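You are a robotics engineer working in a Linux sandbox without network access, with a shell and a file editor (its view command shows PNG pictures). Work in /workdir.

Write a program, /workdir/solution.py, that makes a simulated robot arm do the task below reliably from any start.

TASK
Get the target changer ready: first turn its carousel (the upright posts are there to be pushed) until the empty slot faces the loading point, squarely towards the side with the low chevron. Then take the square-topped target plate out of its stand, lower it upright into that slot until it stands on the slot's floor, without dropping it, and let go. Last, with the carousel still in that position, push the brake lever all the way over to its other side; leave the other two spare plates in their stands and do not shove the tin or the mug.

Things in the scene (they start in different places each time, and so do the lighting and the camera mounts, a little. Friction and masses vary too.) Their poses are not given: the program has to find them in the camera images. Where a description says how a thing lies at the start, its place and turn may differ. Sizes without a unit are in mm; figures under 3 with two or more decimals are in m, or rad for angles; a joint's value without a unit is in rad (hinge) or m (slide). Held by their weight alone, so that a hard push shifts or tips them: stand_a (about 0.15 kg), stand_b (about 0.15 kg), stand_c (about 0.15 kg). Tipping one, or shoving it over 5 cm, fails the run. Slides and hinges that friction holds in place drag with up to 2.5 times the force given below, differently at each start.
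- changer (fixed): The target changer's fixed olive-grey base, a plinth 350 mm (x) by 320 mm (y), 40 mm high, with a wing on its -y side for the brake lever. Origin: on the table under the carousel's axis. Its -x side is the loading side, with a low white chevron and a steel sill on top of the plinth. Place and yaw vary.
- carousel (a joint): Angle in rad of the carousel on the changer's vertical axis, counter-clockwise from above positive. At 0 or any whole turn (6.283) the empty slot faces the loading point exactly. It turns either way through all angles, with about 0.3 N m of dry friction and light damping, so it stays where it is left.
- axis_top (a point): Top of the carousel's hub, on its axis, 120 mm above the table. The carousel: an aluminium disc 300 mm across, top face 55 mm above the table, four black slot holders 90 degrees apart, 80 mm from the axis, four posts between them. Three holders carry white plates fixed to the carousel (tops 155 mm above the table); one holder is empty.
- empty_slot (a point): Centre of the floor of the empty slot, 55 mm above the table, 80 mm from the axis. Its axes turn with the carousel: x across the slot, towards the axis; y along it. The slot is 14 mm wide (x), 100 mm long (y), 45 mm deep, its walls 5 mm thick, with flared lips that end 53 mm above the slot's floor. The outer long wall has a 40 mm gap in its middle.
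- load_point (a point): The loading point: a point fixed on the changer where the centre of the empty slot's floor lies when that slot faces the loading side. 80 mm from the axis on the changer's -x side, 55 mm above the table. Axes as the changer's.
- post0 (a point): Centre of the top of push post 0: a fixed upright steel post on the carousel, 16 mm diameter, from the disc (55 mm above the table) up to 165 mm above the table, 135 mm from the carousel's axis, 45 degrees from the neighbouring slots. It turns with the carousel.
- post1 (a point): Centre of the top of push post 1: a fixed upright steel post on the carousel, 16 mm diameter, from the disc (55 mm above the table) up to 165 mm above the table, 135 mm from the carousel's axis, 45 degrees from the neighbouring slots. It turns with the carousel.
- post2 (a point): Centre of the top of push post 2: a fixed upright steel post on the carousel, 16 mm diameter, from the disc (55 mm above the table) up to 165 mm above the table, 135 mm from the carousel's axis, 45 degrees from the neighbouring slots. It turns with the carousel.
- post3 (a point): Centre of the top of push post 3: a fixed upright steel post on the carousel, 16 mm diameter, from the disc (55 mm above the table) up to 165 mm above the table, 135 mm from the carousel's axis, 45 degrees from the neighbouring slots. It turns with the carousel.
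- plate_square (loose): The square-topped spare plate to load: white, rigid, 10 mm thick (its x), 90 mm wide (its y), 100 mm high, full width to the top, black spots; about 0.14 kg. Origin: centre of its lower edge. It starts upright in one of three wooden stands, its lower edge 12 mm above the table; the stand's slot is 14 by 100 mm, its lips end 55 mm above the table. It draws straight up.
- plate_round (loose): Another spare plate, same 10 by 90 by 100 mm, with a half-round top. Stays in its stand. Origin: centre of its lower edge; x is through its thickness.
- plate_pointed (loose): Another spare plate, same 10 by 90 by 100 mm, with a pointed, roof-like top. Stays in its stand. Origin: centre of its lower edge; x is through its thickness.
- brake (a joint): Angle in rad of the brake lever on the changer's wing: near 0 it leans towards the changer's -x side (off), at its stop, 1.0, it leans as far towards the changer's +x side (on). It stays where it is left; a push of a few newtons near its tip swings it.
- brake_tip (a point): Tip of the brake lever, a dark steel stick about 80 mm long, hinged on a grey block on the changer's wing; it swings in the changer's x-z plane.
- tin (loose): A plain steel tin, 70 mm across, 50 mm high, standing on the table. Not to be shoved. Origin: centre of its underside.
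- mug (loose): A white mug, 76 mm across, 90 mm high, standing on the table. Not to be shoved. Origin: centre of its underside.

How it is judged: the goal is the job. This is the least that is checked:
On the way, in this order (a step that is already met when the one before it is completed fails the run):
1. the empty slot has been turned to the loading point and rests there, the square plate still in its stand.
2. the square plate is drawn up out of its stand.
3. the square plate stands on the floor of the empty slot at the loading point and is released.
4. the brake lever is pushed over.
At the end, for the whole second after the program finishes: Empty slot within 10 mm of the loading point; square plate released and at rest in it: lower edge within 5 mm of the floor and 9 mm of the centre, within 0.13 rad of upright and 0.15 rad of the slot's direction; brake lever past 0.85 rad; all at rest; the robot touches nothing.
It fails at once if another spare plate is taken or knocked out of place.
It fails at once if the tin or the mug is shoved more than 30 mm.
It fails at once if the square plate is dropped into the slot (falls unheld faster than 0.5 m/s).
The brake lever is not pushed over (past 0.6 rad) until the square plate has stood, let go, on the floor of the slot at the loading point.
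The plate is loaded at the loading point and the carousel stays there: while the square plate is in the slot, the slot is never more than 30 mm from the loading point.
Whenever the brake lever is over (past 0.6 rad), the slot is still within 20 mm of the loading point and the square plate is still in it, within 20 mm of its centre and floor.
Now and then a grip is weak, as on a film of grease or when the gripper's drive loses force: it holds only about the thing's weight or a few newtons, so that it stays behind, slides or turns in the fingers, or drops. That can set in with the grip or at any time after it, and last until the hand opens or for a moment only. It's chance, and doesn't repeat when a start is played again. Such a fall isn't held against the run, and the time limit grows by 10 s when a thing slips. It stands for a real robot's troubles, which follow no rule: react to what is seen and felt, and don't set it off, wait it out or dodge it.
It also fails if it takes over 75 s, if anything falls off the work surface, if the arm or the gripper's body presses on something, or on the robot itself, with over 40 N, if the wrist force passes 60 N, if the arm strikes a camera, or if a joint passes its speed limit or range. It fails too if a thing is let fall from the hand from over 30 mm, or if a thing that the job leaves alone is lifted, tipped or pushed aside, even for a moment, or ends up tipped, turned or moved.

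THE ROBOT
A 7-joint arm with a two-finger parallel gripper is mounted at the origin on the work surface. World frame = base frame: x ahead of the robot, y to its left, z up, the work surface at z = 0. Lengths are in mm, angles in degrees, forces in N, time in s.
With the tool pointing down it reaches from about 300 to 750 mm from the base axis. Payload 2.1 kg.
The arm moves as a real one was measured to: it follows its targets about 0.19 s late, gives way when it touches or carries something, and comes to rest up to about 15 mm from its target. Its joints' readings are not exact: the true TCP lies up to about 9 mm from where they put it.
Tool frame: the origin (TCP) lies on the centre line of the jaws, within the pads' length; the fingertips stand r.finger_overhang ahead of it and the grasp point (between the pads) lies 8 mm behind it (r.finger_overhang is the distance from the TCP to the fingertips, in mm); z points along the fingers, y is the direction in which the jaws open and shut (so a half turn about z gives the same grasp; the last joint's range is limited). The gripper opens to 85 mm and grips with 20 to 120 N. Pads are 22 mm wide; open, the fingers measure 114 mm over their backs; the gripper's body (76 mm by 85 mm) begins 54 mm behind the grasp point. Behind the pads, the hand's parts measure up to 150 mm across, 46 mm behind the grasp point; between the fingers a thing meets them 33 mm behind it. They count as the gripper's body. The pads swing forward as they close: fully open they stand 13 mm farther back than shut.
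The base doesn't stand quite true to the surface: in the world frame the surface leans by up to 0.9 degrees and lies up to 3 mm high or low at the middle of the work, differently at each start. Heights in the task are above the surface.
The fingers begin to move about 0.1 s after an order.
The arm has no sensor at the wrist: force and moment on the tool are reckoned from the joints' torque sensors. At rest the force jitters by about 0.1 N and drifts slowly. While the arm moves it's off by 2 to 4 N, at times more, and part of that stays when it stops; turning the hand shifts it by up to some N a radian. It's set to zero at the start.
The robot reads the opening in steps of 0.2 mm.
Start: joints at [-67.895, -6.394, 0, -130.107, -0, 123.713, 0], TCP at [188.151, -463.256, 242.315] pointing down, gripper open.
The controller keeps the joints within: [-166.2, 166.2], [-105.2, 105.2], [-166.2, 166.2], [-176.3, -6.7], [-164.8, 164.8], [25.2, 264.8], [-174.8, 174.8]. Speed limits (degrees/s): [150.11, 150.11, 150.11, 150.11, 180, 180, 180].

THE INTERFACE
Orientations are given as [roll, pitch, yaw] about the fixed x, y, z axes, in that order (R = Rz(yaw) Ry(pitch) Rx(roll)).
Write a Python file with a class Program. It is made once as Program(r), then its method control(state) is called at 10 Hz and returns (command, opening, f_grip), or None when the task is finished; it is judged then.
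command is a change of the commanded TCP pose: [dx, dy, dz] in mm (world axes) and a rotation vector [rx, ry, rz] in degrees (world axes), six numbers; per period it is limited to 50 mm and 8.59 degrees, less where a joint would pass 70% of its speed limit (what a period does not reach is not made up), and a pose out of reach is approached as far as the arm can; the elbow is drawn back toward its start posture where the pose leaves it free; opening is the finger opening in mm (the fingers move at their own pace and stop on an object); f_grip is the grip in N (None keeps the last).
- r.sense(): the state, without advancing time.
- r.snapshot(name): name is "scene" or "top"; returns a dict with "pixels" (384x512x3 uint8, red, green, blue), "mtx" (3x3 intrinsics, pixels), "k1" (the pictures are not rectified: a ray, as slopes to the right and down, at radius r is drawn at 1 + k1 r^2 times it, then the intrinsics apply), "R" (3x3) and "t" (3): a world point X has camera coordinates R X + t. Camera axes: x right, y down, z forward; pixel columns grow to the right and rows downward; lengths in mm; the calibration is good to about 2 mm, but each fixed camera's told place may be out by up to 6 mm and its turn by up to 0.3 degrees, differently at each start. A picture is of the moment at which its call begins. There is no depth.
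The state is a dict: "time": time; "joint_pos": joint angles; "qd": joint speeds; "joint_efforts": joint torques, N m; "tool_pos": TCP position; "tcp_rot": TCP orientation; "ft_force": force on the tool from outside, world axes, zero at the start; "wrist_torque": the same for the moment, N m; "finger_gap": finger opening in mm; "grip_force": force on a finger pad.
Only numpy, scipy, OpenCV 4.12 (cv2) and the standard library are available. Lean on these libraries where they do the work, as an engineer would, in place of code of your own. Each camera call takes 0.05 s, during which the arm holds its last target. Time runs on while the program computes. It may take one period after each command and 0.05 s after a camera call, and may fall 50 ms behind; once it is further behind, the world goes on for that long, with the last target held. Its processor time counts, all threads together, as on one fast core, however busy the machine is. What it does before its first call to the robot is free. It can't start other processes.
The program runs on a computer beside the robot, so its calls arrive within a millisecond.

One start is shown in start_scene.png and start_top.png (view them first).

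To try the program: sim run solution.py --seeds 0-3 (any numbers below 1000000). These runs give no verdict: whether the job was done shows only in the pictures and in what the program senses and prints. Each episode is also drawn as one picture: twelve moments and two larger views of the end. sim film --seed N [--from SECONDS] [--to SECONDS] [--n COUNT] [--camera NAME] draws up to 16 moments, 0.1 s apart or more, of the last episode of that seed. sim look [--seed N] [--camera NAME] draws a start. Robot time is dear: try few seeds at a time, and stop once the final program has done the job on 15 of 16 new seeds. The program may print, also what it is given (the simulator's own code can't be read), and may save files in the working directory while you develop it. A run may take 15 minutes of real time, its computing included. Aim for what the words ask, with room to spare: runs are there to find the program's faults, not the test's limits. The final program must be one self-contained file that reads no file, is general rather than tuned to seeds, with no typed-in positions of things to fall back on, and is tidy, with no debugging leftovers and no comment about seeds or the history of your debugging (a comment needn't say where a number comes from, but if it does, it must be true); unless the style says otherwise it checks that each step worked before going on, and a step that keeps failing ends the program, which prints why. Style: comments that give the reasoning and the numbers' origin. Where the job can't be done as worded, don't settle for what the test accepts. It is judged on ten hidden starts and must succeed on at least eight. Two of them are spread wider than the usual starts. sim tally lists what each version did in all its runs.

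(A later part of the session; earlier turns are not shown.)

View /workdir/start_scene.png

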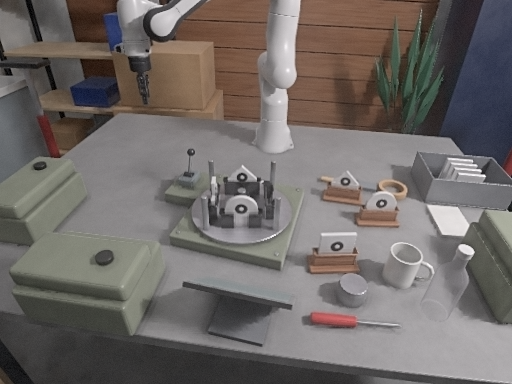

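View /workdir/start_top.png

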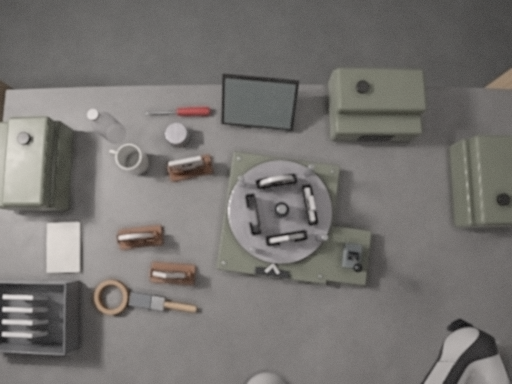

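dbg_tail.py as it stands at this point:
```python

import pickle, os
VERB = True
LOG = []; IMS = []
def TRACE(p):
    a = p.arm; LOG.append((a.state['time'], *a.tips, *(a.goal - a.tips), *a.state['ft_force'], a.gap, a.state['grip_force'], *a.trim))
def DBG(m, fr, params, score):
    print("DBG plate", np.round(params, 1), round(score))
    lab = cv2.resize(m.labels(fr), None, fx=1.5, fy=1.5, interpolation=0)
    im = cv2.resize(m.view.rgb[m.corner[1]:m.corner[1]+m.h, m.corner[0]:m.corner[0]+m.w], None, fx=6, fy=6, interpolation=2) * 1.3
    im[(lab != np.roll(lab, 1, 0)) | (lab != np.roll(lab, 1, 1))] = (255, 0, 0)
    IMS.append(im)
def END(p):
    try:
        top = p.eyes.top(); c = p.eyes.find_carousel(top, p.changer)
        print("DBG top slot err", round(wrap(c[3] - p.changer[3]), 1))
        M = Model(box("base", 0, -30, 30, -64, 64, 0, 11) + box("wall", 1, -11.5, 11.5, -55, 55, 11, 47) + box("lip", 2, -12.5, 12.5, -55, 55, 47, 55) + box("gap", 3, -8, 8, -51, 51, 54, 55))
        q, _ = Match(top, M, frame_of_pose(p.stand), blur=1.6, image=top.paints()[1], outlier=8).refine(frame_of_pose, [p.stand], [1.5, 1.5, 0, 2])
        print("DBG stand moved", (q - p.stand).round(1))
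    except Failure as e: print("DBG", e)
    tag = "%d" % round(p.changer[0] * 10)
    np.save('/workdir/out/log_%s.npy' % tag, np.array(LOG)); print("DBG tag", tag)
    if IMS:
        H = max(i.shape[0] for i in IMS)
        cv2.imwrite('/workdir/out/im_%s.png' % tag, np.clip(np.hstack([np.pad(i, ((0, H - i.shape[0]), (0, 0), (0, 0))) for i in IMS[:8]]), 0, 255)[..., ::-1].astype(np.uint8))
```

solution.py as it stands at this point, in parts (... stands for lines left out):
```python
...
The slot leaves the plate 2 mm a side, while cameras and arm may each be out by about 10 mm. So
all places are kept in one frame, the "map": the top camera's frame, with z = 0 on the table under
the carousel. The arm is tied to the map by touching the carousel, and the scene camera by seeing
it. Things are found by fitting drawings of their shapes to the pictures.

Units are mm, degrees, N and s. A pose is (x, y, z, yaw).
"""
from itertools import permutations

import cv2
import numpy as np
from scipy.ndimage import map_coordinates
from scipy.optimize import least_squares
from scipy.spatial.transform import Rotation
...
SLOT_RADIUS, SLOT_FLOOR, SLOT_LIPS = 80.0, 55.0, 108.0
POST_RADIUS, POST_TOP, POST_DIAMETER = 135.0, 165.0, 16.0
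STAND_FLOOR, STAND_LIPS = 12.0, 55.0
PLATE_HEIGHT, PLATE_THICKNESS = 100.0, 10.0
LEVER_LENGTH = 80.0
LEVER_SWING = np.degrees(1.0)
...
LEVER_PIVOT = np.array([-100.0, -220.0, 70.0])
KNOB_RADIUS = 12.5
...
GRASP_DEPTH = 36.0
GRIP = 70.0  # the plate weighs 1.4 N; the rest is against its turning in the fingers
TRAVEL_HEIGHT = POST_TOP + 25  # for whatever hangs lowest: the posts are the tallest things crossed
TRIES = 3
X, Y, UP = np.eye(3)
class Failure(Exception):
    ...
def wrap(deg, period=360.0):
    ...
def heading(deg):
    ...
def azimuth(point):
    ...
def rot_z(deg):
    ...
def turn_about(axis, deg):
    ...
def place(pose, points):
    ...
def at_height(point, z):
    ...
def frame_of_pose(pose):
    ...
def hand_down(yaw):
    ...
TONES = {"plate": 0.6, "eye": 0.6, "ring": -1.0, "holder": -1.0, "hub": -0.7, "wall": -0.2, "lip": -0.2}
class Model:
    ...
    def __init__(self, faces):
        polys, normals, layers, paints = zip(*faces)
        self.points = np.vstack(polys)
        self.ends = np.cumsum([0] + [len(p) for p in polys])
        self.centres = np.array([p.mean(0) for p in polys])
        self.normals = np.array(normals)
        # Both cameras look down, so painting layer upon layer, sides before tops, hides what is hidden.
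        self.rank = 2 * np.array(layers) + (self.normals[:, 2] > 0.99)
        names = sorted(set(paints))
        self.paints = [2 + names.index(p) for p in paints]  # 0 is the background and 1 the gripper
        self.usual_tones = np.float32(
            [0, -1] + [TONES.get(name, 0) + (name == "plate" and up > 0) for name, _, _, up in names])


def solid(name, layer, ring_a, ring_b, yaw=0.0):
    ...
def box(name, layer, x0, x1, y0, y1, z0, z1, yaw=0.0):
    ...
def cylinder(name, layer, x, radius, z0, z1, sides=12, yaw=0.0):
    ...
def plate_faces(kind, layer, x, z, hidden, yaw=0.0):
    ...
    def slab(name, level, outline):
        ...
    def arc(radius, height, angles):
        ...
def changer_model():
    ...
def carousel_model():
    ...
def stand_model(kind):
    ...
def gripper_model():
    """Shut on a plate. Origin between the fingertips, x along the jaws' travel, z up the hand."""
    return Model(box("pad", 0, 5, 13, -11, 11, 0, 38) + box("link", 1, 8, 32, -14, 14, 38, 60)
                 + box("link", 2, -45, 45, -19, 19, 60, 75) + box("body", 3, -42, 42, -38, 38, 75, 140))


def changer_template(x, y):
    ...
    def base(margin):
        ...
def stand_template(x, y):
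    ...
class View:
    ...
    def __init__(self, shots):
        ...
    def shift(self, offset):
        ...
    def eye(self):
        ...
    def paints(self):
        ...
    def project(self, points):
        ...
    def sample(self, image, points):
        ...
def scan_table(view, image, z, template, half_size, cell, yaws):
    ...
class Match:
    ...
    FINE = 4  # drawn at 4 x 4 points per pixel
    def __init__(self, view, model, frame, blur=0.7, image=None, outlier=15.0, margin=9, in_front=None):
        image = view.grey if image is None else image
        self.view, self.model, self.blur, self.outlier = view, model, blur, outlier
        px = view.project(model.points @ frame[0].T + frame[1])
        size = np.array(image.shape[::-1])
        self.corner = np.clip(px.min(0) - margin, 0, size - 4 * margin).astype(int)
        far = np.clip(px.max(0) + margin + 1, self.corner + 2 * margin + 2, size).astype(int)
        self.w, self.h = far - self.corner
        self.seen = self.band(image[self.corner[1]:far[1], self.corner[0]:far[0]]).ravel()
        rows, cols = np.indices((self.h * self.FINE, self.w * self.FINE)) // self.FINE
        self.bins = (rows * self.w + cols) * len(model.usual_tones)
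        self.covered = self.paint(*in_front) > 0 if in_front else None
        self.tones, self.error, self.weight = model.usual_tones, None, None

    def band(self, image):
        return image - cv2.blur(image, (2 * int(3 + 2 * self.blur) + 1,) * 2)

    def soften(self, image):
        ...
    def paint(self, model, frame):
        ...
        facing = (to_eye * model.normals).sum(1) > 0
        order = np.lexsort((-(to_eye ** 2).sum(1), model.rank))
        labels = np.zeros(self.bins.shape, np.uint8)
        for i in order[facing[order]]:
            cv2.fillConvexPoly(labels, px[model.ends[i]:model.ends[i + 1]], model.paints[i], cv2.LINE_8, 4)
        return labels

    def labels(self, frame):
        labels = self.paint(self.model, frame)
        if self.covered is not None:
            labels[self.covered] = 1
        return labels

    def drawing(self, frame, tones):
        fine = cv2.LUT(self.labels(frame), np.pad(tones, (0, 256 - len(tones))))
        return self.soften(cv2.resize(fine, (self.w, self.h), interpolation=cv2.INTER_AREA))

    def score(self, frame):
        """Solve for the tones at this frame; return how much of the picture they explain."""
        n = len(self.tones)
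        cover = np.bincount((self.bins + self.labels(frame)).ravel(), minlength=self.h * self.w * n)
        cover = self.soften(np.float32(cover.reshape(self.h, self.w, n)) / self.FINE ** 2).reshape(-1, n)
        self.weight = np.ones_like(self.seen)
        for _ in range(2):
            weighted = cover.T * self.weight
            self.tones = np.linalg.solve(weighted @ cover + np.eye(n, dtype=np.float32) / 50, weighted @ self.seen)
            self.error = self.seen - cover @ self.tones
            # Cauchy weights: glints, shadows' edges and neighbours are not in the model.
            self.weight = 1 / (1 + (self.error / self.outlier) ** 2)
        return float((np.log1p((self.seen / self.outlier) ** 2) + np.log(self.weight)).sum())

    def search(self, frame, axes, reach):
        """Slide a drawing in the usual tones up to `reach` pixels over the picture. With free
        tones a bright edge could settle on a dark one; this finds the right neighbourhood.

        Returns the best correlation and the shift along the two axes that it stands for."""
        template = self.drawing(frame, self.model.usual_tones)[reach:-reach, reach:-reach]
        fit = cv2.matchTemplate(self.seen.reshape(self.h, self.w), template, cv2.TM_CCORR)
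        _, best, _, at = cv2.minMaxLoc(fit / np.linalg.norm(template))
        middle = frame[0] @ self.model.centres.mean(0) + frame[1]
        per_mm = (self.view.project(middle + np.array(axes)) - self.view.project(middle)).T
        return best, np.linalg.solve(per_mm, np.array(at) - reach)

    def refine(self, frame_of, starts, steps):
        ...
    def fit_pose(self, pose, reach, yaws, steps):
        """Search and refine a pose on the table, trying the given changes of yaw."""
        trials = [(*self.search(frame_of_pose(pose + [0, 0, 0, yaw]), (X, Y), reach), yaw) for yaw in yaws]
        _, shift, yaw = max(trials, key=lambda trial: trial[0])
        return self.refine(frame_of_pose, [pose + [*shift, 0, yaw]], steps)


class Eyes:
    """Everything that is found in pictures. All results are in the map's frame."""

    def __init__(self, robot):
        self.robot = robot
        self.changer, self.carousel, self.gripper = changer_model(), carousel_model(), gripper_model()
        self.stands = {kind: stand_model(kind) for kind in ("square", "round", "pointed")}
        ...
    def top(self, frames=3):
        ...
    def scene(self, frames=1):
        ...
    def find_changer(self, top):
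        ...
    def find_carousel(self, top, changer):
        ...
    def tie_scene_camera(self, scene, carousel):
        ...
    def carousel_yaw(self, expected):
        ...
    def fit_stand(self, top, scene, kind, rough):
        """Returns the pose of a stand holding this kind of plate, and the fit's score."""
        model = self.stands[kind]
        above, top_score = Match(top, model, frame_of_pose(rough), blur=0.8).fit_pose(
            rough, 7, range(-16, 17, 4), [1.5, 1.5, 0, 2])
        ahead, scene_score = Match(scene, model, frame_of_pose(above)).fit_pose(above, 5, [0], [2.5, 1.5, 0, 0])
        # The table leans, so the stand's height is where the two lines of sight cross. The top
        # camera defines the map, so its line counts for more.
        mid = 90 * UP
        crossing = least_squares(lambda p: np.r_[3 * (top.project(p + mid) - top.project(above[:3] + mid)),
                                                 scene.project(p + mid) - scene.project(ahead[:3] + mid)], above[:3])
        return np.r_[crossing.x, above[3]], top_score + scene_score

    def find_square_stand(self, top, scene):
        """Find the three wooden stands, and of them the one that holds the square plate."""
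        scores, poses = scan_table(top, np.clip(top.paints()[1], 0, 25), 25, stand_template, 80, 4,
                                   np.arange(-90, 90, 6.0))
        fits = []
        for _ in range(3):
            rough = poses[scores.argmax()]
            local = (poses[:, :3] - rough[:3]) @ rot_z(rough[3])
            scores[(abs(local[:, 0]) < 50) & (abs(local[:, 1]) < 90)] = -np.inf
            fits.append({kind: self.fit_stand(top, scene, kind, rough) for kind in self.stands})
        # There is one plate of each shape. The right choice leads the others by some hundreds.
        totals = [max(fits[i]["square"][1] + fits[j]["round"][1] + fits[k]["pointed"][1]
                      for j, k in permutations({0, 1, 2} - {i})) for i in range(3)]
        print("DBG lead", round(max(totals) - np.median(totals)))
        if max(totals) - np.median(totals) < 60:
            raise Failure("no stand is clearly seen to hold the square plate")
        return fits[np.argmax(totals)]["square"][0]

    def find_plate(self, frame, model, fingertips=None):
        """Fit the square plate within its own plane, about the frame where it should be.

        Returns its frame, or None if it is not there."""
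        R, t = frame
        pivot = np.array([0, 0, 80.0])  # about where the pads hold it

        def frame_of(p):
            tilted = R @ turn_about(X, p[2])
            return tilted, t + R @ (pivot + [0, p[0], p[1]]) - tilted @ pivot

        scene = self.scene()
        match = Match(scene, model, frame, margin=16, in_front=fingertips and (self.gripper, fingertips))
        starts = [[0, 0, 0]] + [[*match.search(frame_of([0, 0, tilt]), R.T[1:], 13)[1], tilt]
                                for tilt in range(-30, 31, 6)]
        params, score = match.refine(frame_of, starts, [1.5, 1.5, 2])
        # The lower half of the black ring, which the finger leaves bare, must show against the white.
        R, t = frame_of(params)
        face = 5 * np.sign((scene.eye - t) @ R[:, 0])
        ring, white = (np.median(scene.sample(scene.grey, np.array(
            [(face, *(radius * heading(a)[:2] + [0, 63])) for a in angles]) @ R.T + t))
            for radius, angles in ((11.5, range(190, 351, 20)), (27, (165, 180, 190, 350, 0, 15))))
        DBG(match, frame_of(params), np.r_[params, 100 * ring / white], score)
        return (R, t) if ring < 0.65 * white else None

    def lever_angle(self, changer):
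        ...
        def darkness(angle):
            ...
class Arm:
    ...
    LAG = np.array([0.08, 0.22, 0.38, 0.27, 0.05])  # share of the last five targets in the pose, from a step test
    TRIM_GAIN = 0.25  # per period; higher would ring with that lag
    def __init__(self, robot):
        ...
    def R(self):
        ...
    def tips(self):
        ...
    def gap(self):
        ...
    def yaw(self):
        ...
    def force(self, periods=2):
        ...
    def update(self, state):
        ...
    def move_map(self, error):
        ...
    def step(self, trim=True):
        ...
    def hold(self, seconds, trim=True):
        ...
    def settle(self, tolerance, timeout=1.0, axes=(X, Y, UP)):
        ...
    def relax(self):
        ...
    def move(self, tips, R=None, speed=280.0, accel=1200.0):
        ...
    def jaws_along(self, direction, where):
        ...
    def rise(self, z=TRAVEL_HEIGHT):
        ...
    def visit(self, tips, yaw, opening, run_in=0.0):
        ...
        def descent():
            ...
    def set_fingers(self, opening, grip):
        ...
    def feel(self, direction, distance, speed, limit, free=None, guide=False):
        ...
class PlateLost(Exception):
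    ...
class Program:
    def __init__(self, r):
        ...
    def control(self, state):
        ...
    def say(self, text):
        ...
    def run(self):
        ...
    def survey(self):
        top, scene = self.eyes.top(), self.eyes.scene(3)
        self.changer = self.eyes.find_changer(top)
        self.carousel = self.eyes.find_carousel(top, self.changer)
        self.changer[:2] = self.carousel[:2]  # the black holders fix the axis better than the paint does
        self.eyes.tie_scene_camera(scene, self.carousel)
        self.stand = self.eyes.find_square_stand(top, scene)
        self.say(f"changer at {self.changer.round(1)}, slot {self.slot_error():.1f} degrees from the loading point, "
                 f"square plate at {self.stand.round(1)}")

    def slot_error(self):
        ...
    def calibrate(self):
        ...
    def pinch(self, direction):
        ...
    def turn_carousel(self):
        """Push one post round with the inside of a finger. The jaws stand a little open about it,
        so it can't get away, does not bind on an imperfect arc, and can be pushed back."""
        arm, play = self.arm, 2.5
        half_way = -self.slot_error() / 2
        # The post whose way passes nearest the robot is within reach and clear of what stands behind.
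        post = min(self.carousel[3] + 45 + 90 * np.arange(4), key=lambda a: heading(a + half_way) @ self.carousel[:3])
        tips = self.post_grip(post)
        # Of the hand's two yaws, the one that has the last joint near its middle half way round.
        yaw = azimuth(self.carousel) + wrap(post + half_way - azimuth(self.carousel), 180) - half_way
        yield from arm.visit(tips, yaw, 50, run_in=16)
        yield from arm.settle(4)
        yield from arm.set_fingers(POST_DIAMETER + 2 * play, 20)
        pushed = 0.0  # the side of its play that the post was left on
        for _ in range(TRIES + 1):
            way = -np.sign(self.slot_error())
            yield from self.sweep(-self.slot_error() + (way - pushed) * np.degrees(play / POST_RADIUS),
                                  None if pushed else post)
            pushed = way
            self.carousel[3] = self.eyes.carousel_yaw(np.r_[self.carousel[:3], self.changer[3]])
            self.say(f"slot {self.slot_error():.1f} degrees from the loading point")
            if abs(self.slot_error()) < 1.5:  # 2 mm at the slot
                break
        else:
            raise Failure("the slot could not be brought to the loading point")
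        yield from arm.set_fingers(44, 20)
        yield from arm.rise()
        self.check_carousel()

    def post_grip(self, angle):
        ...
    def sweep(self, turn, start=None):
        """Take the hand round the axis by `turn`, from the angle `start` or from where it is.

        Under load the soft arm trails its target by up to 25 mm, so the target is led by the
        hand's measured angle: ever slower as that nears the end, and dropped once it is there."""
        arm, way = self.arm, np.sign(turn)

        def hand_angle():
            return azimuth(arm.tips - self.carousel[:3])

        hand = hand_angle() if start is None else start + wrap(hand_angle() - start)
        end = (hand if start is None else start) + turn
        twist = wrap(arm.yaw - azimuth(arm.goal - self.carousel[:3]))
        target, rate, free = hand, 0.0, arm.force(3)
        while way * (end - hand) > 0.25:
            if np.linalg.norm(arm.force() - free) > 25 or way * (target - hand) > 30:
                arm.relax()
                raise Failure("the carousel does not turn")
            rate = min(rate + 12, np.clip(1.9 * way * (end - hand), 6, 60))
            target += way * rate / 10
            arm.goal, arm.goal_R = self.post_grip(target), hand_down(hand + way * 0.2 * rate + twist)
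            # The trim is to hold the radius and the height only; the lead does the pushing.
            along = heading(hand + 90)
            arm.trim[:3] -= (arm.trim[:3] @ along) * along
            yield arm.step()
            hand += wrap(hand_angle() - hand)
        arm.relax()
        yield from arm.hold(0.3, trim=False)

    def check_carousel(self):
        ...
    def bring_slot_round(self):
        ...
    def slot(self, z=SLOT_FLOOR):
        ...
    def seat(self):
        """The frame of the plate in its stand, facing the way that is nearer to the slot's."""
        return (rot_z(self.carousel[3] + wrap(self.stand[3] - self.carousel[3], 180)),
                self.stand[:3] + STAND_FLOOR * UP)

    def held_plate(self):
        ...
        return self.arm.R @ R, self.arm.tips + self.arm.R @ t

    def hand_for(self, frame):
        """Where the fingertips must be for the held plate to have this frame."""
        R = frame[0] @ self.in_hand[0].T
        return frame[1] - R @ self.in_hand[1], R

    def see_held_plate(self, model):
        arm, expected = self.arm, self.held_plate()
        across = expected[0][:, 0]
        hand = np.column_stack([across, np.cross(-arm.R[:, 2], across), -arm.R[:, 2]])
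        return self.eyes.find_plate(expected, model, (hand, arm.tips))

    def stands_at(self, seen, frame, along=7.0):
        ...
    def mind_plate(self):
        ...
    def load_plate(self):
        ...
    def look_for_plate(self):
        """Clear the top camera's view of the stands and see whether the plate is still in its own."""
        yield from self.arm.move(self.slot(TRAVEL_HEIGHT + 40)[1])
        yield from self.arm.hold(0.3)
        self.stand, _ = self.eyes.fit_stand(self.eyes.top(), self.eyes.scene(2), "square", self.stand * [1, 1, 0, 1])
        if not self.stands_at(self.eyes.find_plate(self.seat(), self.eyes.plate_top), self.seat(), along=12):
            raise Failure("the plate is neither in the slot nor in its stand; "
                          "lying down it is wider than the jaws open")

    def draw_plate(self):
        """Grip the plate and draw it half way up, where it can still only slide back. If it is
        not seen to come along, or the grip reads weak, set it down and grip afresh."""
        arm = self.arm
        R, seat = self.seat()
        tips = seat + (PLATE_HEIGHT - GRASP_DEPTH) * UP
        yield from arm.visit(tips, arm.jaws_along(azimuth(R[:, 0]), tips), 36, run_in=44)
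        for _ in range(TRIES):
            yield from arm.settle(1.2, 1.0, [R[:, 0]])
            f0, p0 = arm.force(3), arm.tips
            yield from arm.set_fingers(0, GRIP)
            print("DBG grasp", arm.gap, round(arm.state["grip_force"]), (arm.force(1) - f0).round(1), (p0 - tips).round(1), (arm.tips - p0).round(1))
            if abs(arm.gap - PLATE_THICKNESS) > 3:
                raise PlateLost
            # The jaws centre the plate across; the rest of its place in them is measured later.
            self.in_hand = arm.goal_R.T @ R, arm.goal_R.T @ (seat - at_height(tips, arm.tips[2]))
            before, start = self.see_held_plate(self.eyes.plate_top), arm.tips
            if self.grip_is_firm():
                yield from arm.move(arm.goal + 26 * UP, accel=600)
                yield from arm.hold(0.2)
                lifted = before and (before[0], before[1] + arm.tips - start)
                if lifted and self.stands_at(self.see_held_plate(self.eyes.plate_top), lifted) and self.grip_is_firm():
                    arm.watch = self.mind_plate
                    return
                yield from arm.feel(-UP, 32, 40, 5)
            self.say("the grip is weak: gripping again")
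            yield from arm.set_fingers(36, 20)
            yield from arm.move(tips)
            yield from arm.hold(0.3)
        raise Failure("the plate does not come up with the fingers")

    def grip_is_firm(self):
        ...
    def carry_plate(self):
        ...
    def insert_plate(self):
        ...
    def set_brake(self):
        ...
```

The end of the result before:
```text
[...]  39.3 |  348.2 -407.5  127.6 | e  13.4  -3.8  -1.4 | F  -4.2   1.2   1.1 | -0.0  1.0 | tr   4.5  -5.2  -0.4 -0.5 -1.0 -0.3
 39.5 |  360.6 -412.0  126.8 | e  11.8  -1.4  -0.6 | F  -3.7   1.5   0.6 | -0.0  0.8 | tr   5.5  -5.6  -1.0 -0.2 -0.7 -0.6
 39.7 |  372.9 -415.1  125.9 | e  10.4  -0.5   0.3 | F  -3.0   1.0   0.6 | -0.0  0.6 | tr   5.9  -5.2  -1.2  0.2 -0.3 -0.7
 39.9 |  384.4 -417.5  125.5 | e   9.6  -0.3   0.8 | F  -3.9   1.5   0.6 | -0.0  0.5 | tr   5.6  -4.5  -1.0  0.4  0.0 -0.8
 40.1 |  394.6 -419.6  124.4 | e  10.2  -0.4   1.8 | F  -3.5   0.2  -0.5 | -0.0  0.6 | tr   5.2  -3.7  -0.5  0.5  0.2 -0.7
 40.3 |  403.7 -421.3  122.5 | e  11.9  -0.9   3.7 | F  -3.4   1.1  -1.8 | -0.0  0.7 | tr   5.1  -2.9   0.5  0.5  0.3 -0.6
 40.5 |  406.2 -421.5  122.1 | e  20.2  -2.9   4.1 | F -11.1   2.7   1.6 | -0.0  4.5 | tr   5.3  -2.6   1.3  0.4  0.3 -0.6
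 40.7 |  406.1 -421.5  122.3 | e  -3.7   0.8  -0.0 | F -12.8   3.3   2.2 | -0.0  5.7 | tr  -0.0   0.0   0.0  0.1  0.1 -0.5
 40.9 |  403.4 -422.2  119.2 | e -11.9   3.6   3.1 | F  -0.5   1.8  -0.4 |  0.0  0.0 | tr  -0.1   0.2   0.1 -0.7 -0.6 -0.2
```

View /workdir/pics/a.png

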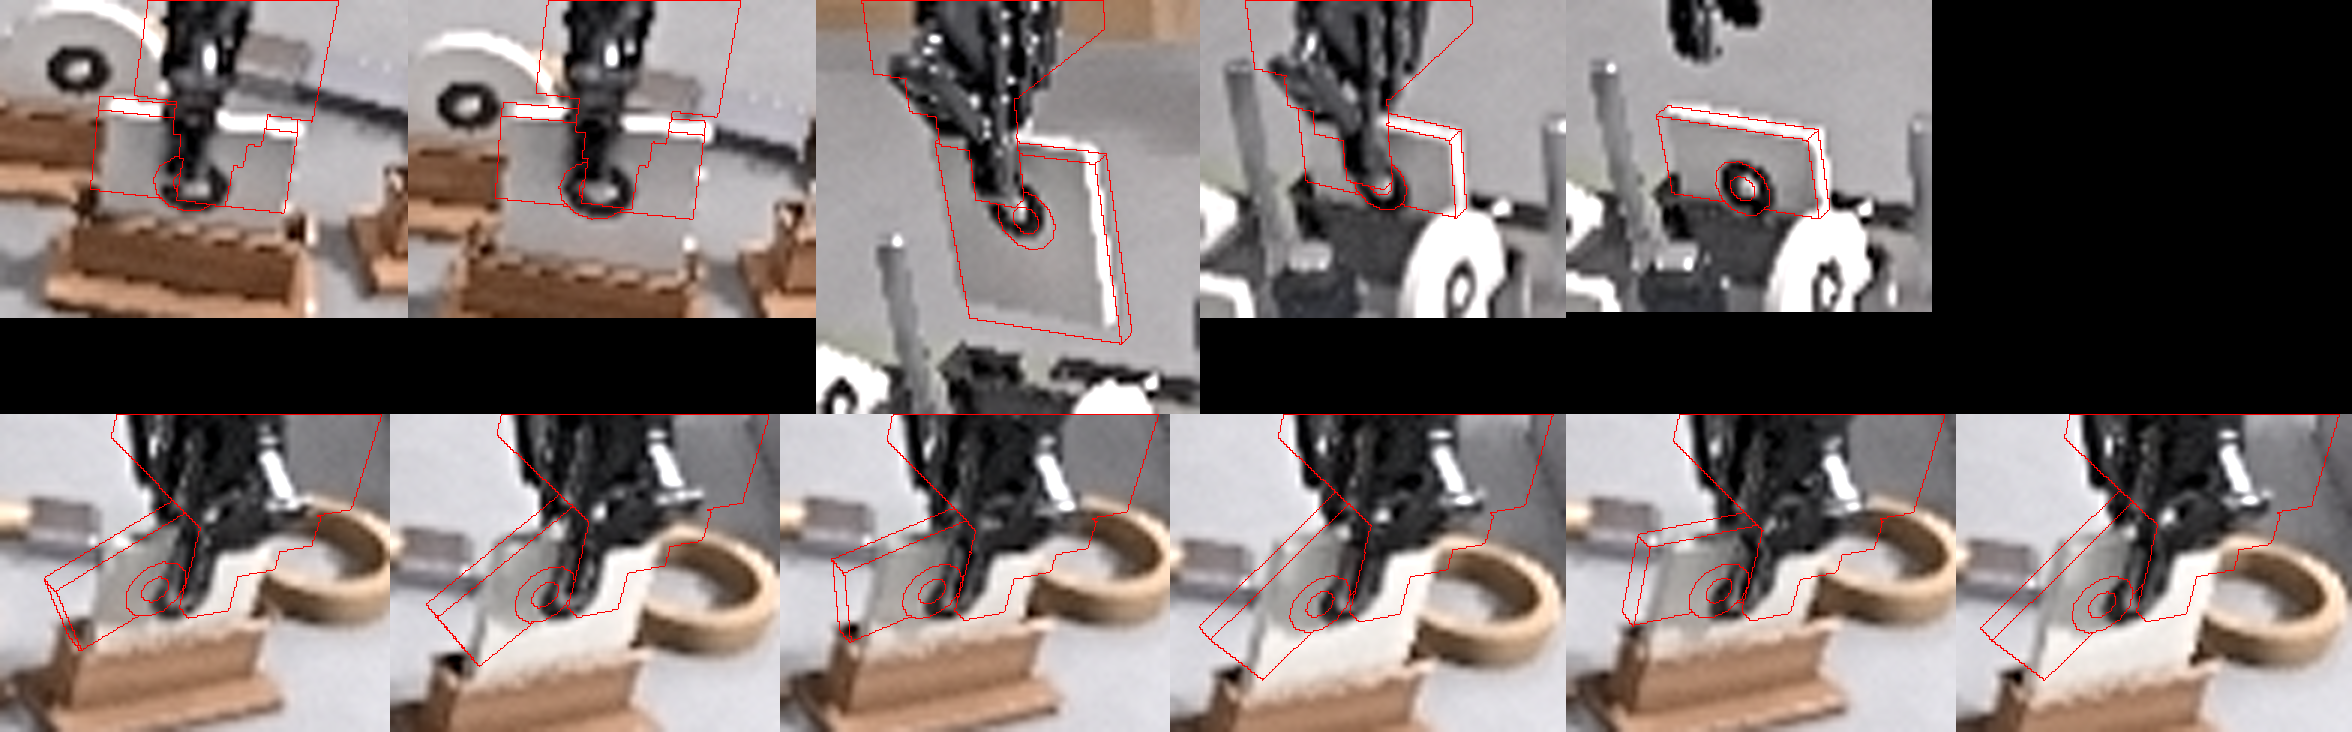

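```bash
cd /workdir; python3 - <<'E'
s=open('solution.py').read()
def rep(a,b,n=1):
    global s
    assert s.count(a)>=1,a
    s=s.replace(a,b)
rep('''        self.paints = [2 + names.index(p) for p in paints]  # 0 is the background and 1 the gripper
        self.usual_tones = np.float32(
            [0, -1] + [TONES.get(name, 0) + (name == "plate" and up > 0) for name, _, _, up in names])
''','''        self.paints = [1 + names.index(p) for p in paints]  # 0 is the background
        self.usual_tones = np.float32(
            [0] + [TONES.get(name, 0) + (name == "plate" and up > 0) for name, _, _, up in names])
        self.ring_tones = np.float32([0] + [name == "ring" for name, *_ in names]) * -1
''')
rep('''        self.seen = self.band(image[self.corner[1]:far[1], self.corner[0]:far[0]]).ravel()
''','')
rep('''        self.covered = self.paint(*in_front) > 0 if in_front else None
''','''        self.clear = np.ones((self.h, self.w), np.float32)  # 0 where a thing in front spoils the picture
        if in_front:
            hidden = cv2.dilate(self.paint(*in_front), np.ones((7, 7), np.uint8))
            self.clear[hidden[self.FINE // 2::self.FINE, self.FINE // 2::self.FINE] > 0] = 0
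        self.window = (2 * int(3 + 2 * blur) + 1,) * 2
        self.share = cv2.blur(self.clear, self.window) + 1e-3
        self.seen = self.band(image[self.corner[1]:far[1], self.corner[0]:far[0]]).ravel()
''')
rep('''        return image - cv2.blur(image, (2 * int(3 + 2 * self.blur) + 1,) * 2)
''','''        """Take off the local mean of the clear pixels."""
        clear, share = (a.reshape(a.shape + (1,) * (image.ndim - 2)) for a in (self.clear, self.share))
        return (image - cv2.blur(image * clear, self.window) / share) * clear
''')
a=s.index("    def labels(self"); b=s.index("    def drawing")
s=s[:a]+s[b:]
rep("self.labels(frame)","self.paint(self.model, frame)")
rep("def search(self, frame, axes, reach):","def search(self, frame, axes, reach, tones):")
rep("Slide a drawing in the usual tones","Slide a drawing in fixed tones")
rep("self.drawing(frame, self.model.usual_tones)[reach","self.drawing(frame, tones)[reach")
rep("(X, Y), reach), yaw) for yaw in yaws]","(X, Y), reach, self.model.usual_tones), yaw)\n                  for yaw in yaws]")
a=s.index("        scene = self.scene()\n        match = Match(scene, model, frame"); b=s.index("        # The lower half of the black")
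s=s[:a]+'''        scene = self.scene().shift(offset)
        REC(scene, frame, model is self.plate, fingertips)
        match = Match(scene, model, frame, margin=16, in_front=fingertips and (self.gripper, fingertips))
        # The plate's face may be as grey as the table, so the ring alone is searched for too.
        families = [[[0, along, 0][1:] + [0] for along in (-4, 0, 4)]]
        for tones in (model.usual_tones, model.ring_tones):
            families.append([[*match.search(frame_of([0, 0, tilt]), R.T[1:], 13, tones)[1], tilt]
                             for tilt in range(-24, 25, 8)])
        params, score = max((match.refine(frame_of, starts, [1.5, 1.5, 2]) for starts in families),
                            key=lambda fit: fit[1])
'''+s[b:]
rep("[[0, along, 0][1:] + [0] for along in (-4, 0, 4)]","[[along, up, 0] for along in (-4, 0, 4) for up in (-6, -3, 0)]")
rep("def find_plate(self, frame, model, fingertips=None):","def find_plate(self, frame, model, fingertips=None, offset=(0, 0, 0)):")
rep('''        return np.r_[crossing.x, above[3]], top_score + scene_score''','''        return Stand(np.r_[crossing.x, above[3]], top_score + scene_score, ahead[:3] - crossing.x)''')
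rep('''"""Returns the pose of a stand holding this kind of plate, and the fit's score."""''','''"""Fit a stand holding this kind of plate in both pictures."""''')
rep('fits[i]["square"][1] + fits[j]["round"][1] + fits[k]["pointed"][1]','fits[i]["square"].score + fits[j]["round"].score + fits[k]["pointed"].score')
rep('["square"][0]','["square"]')
rep("class Eyes:",'''# scene_offset: how far displaced the scene camera, though tied at the carousel, sees things here.
Stand = namedtuple("Stand", "pose score scene_offset")


class Eyes:''')
rep("from itertools","from collections import namedtuple\nfrom itertools")
rep("self.stand.round(1)","self.stand.pose.round(1)")
rep("wrap(self.stand[3]","wrap(self.stand.pose[3]");rep("self.stand[:3]","self.stand.pose[:3]")
rep('self.stand, _ = self.eyes.fit_stand(self.eyes.top(), self.eyes.scene(2), "square", self.stand * [1, 1, 0, 1])','self.stand = self.eyes.fit_stand(self.eyes.top(), self.eyes.scene(2), "square", self.stand.pose * [1, 1, 0, 1])')
rep("def see_held_plate(self, model):","def see_held_plate(self, model, offset=(0, 0, 0)):")
rep("(hand, arm.tips))","(hand, arm.tips), offset)")
a=s.index("            before, start = self.see"); b=s.index('                yield from arm.feel(-UP, 32')
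s=s[:a]+'''            if self.grip_is_firm():
                yield from arm.move(arm.goal + 36 * UP, accel=600)
                yield from arm.hold(0.2)
                seen = self.see_held_plate(self.eyes.plate, self.stand.scene_offset)
                if (self.stands_at(seen, self.held_plate()) or BLIND) and self.grip_is_firm():
                    arm.watch = self.mind_plate
                    return
'''+s[b:]
rep("arm.feel(-UP, 32, 40, 5)","arm.feel(-UP, 42, 45, 5)")
rep("(way - pushed) * np.degrees(play / POST_RADIUS)","(way - pushed) * slack")
rep("arm, play = self.arm, 2.5","arm, play = self.arm, 2.5\n        slack = 0.4  # degrees: what is left of the play each way as the hand tilts under load")
rep("        while way * (end - hand) > 0.25:","        speed = 0.0\n        while way * (end - hand) > 0.2 + 0.1 * speed:  # it runs on for about a period")
rep("np.clip(1.9 * way * (end - hand), 6, 60)","np.clip(1.7 * way * (end - hand), 5, 60)")
rep("            hand += wrap(hand_angle() - hand)","            moved = wrap(hand_angle() - hand)\n            hand, speed = hand + moved, 10 * way * moved")
rep('box("link", 2, -45, 45, -19, 19, 60, 75) + box("body", 3, -42, 42, -38, 38, 75, 140)','box("link", 2, -50, 50, -19, 19, 60, 85) + box("body", 3, -50, 50, -38, 38, 85, 160)')
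open('solution.py','w').write(s)
s=open('dbg_tail.py').read()
rep("m.labels(fr)","m.paint(m.model, fr)")
rep("    IMS.append(im)","    im[..., 1] *= .6 + .4 * cv2.resize(m.clear, None, fx=6, fy=6, interpolation=0)\n    IMS.append(im)")
rep("p.stand","p.stand.pose")
rep("def END(p):\n","BLIND = False\nRECS = []\ndef REC(scene, frame, full, tips): RECS.append((dict(scene.__dict__, rgb=scene.rgb.astype(np.uint8), grey=None), frame, full, tips))\ndef END(p):\n")
rep("    if IMS:","    pickle.dump(RECS, open('/workdir/out/rec_%s.pkl' % tag, 'wb'))\n    if IMS:")
open('dbg_tail.py','w').write(s)
E
cat > st.py <<'E'
import cv2,numpy as np,sys
a=[cv2.imread('out/im_%s.png'%t) for t in sys.argv[1:]];W=max(i.shape[1] for i in a)
im=np.vstack([np.pad(i,((0,0),(0,W-i.shape[1]),(0,0))) for i in a]);cv2.imwrite('pics/a.png',cv2.resize(im,None,fx=.75,fy=.75,interpolation=cv2.INTER_AREA))
E
cat solution.py dbg_tail.py > dev.py; sim run dev.py --seeds 3-6 | tee run.txt; python3 st.py $(grep tag run.txt | awk '{print $3}')
```

View /workdir/pics/a.png

```text
seed 3: ran (34.94 s, 0.74 s of it while the program computed)
  peaks (forces smoothed over 0.04 s; joint_speed as a share of its limit): {'wrist_N': 15.39, 'joint_speed': 0.43}
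  printed:
    DBG lead 457
      0.0 s  changer at [ 523.4 -192.3    0.     1.2], slot -78.3 degrees from the loading point, square plate at [488.6 361.4   1.2  23.4]
     11.5 s  the arm reads [-1.5 -3.5 -5. ] off the map
     18.3 s  slot 0.1 degrees from the loading point
     19.2 s  DBG check: slot 0.1 degrees from the loading point
    DBG grasp 9.108 69 [-0.5 -0.3  3.6] [-0.  -1.6  0.3] [ 0.5  1.5 -1.5]
    DBG plate [-6.7  7.2  0.3 26.3] 154
     26.2 s  the grip is weak: gripping again
    DBG grasp 9.108 71 [-1.9 -0.1 -3.1] [ 0.3  0.5 -6.7] [1.1 0.8 2.2]
    DBG plate [ 50.3 -45.8 -11.   43.9] 129
     29.4 s  the grip is weak: gripping again
    DBG grasp 9.108 71 [-0.4  0.2 -3.3] [ 0.3  0.3 -4.4] [1.  0.8 0.7]
    DBG plate [-6.1  6.2 -1.9 26.8] 125
     32.5 s  the grip is weak: gripping again
     33.4 s  stopped: the plate does not come up with the fingers
    DBG top slot err 0.1
    DBG stand moved [-6.7 -5.1  0.  -3.4]
    DBG tag 5234
seed 4: ran (44.18 s, 0.88 s of it while the program computed)
  peaks (forces smoothed over 0.04 s; joint_speed as a share of its limit): {'wrist_N': 15.39, 'joint_speed': 0.54}
  printed:
    DBG lead 419
      0.0 s  changer at [ 519.4 -175.5    0.     5.7], slot 128.9 degrees from the loading point, square plate at [548.9 256.5   1.   -3. ]
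     11.4 s  the arm reads [ 4.9 -6.5  3.3] off the map
     18.0 s  slot 1.8 degrees from the loading point
     19.0 s  slot 1.7 degrees from the loading point
     20.5 s  slot 0.3 degrees from the loading point
     21.5 s  DBG check: slot 0.4 degrees from the loading point
    DBG grasp 9.108 69 [-0.7 -0.8  2.9] [ 0.1 -1.8  0.3] [-0.   0.7 -1.8]
    DBG plate [ 0.8 -0.3 -1.2 39. ] 221
    DBG plate [ 2.4 -2.7  0.5 34.4] 263
     33.9 s  DBG plate stopped at [ 1.2 -0.2  3.2]
    DBG plate [-0.1  0.8 -2.1 38.4] 72
     35.1 s  DBG check: slot 0.3 degrees from the loading point
    DBG plate [-1.4  1.6 -0.9 33.2] 229
     35.1 s  the plate stands in the slot
     42.6 s  brake lever at 0.98 rad
     42.6 s  done
    DBG top slot err 0.1
    DBG stand moved [-1.   0.2  0.   0.1]
    DBG tag 5194
seed 5: ran (45.92 s, 1.07 s of it while the program computed)
  peaks (forces smoothed over 0.04 s; joint_speed as a share of its limit): {'wrist_N': 14.46, 'joint_speed': 0.52}
  printed:
    DBG lead 668
      0.0 s  changer at [ 531.6 -235.6    0.     5.4], slot 111.4 degrees from the loading point, square plate at [658.4 281.1   8.    6. ]
     11.7 s  the arm reads [ 1.4 -9.1 -4.3] off the map
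     18.1 s  slot 1.7 degrees from the loading point
     20.0 s  slot 0.6 degrees from the loading point
     21.0 s  DBG check: slot 0.7 degrees from the loading point
    DBG grasp 9.108 72 [ 0.3 -0.2 -1.6] [-1.2 -0.4 -1.4] [1.3 0.5 0.5]
    DBG plate [-2.4  6.3 -0.1 22.9] 208
    DBG plate [ 3.9 -1.8  0.7 12.4] 544
     35.4 s  DBG plate stopped at [ 1.2 -0.4  0.2]
    DBG plate [ 0.2 -5.4  0.6 29.4] 229
     36.5 s  DBG check: slot 0.7 degrees from the loading point
    DBG plate [-1.7 -0.9 -0.4 16.9] 467
     36.5 s  the plate stands in the slot
     44.3 s  brake lever at 0.99 rad
     44.3 s  done
    DBG top slot err 0.0
    DBG stand moved [-0.   2.1  0.  -0.6]
    DBG tag 5316
seed 6: ran (34.74 s, 0.89 s of it while the program computed)
  peaks (forces smoothed over 0.04 s; joint_speed as a share of its limit): {'wrist_N': 14.34, 'joint_speed': 0.53}
  printed:
    DBG lead 361
      0.0 s  changer at [ 590.3 -101.3    0.    -2.2], slot 89.8 degrees from the loading point, square plate at [378.  372.4   3.3  21.5]
     11.6 s  the arm reads [ 2.1 -5.   0.8] off the map
     17.3 s  slot 2.0 degrees from the loading point
     18.9 s  slot 0.6 degrees from the loading point
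     19.9 s  DBG check: slot 0.6 degrees from the loading point
    DBG grasp 9.108 71 [ 0.1 -0.9  2.3] [-0.5 -0.7  0.5] [ 0.9 -0.1 -2.4]
    DBG plate [-1.5  3.4 -9.9 51.7] 78
     26.0 s  the grip is weak: gripping again
    DBG grasp 9.108 71 [ 0.4  0.1 -1.6] [-0.   0.2 -6.3] [1.  1.  2.6]
    DBG plate [ 65.3 -58.3  -3.9  88.3] 87
     29.2 s  the grip is weak: gripping again
    DBG grasp 9.108 71 [-0.1 -0.8 -1.8] [ 0.5  0.9 -6.5] [1.  1.  2.7]
    DBG plate [-2.7  5.4 -9.7 51.9] 56
     32.3 s  the grip is weak: gripping again
     33.2 s  stopped: the plate does not come up with the fingers
    DBG top slot err 0.5
    DBG stand moved [-5.8 -8.   0.  -2.7]
    DBG tag 5903
seed 3 drawn, picture: /workdir/pics/film_20_3.png
seed 4 drawn, picture: /workdir/pics/film_20_4.png
seed 5 drawn, picture: /workdir/pics/film_20_5.png
seed 6 drawn, picture: /workdir/pics/film_20_6.png
4 run
```

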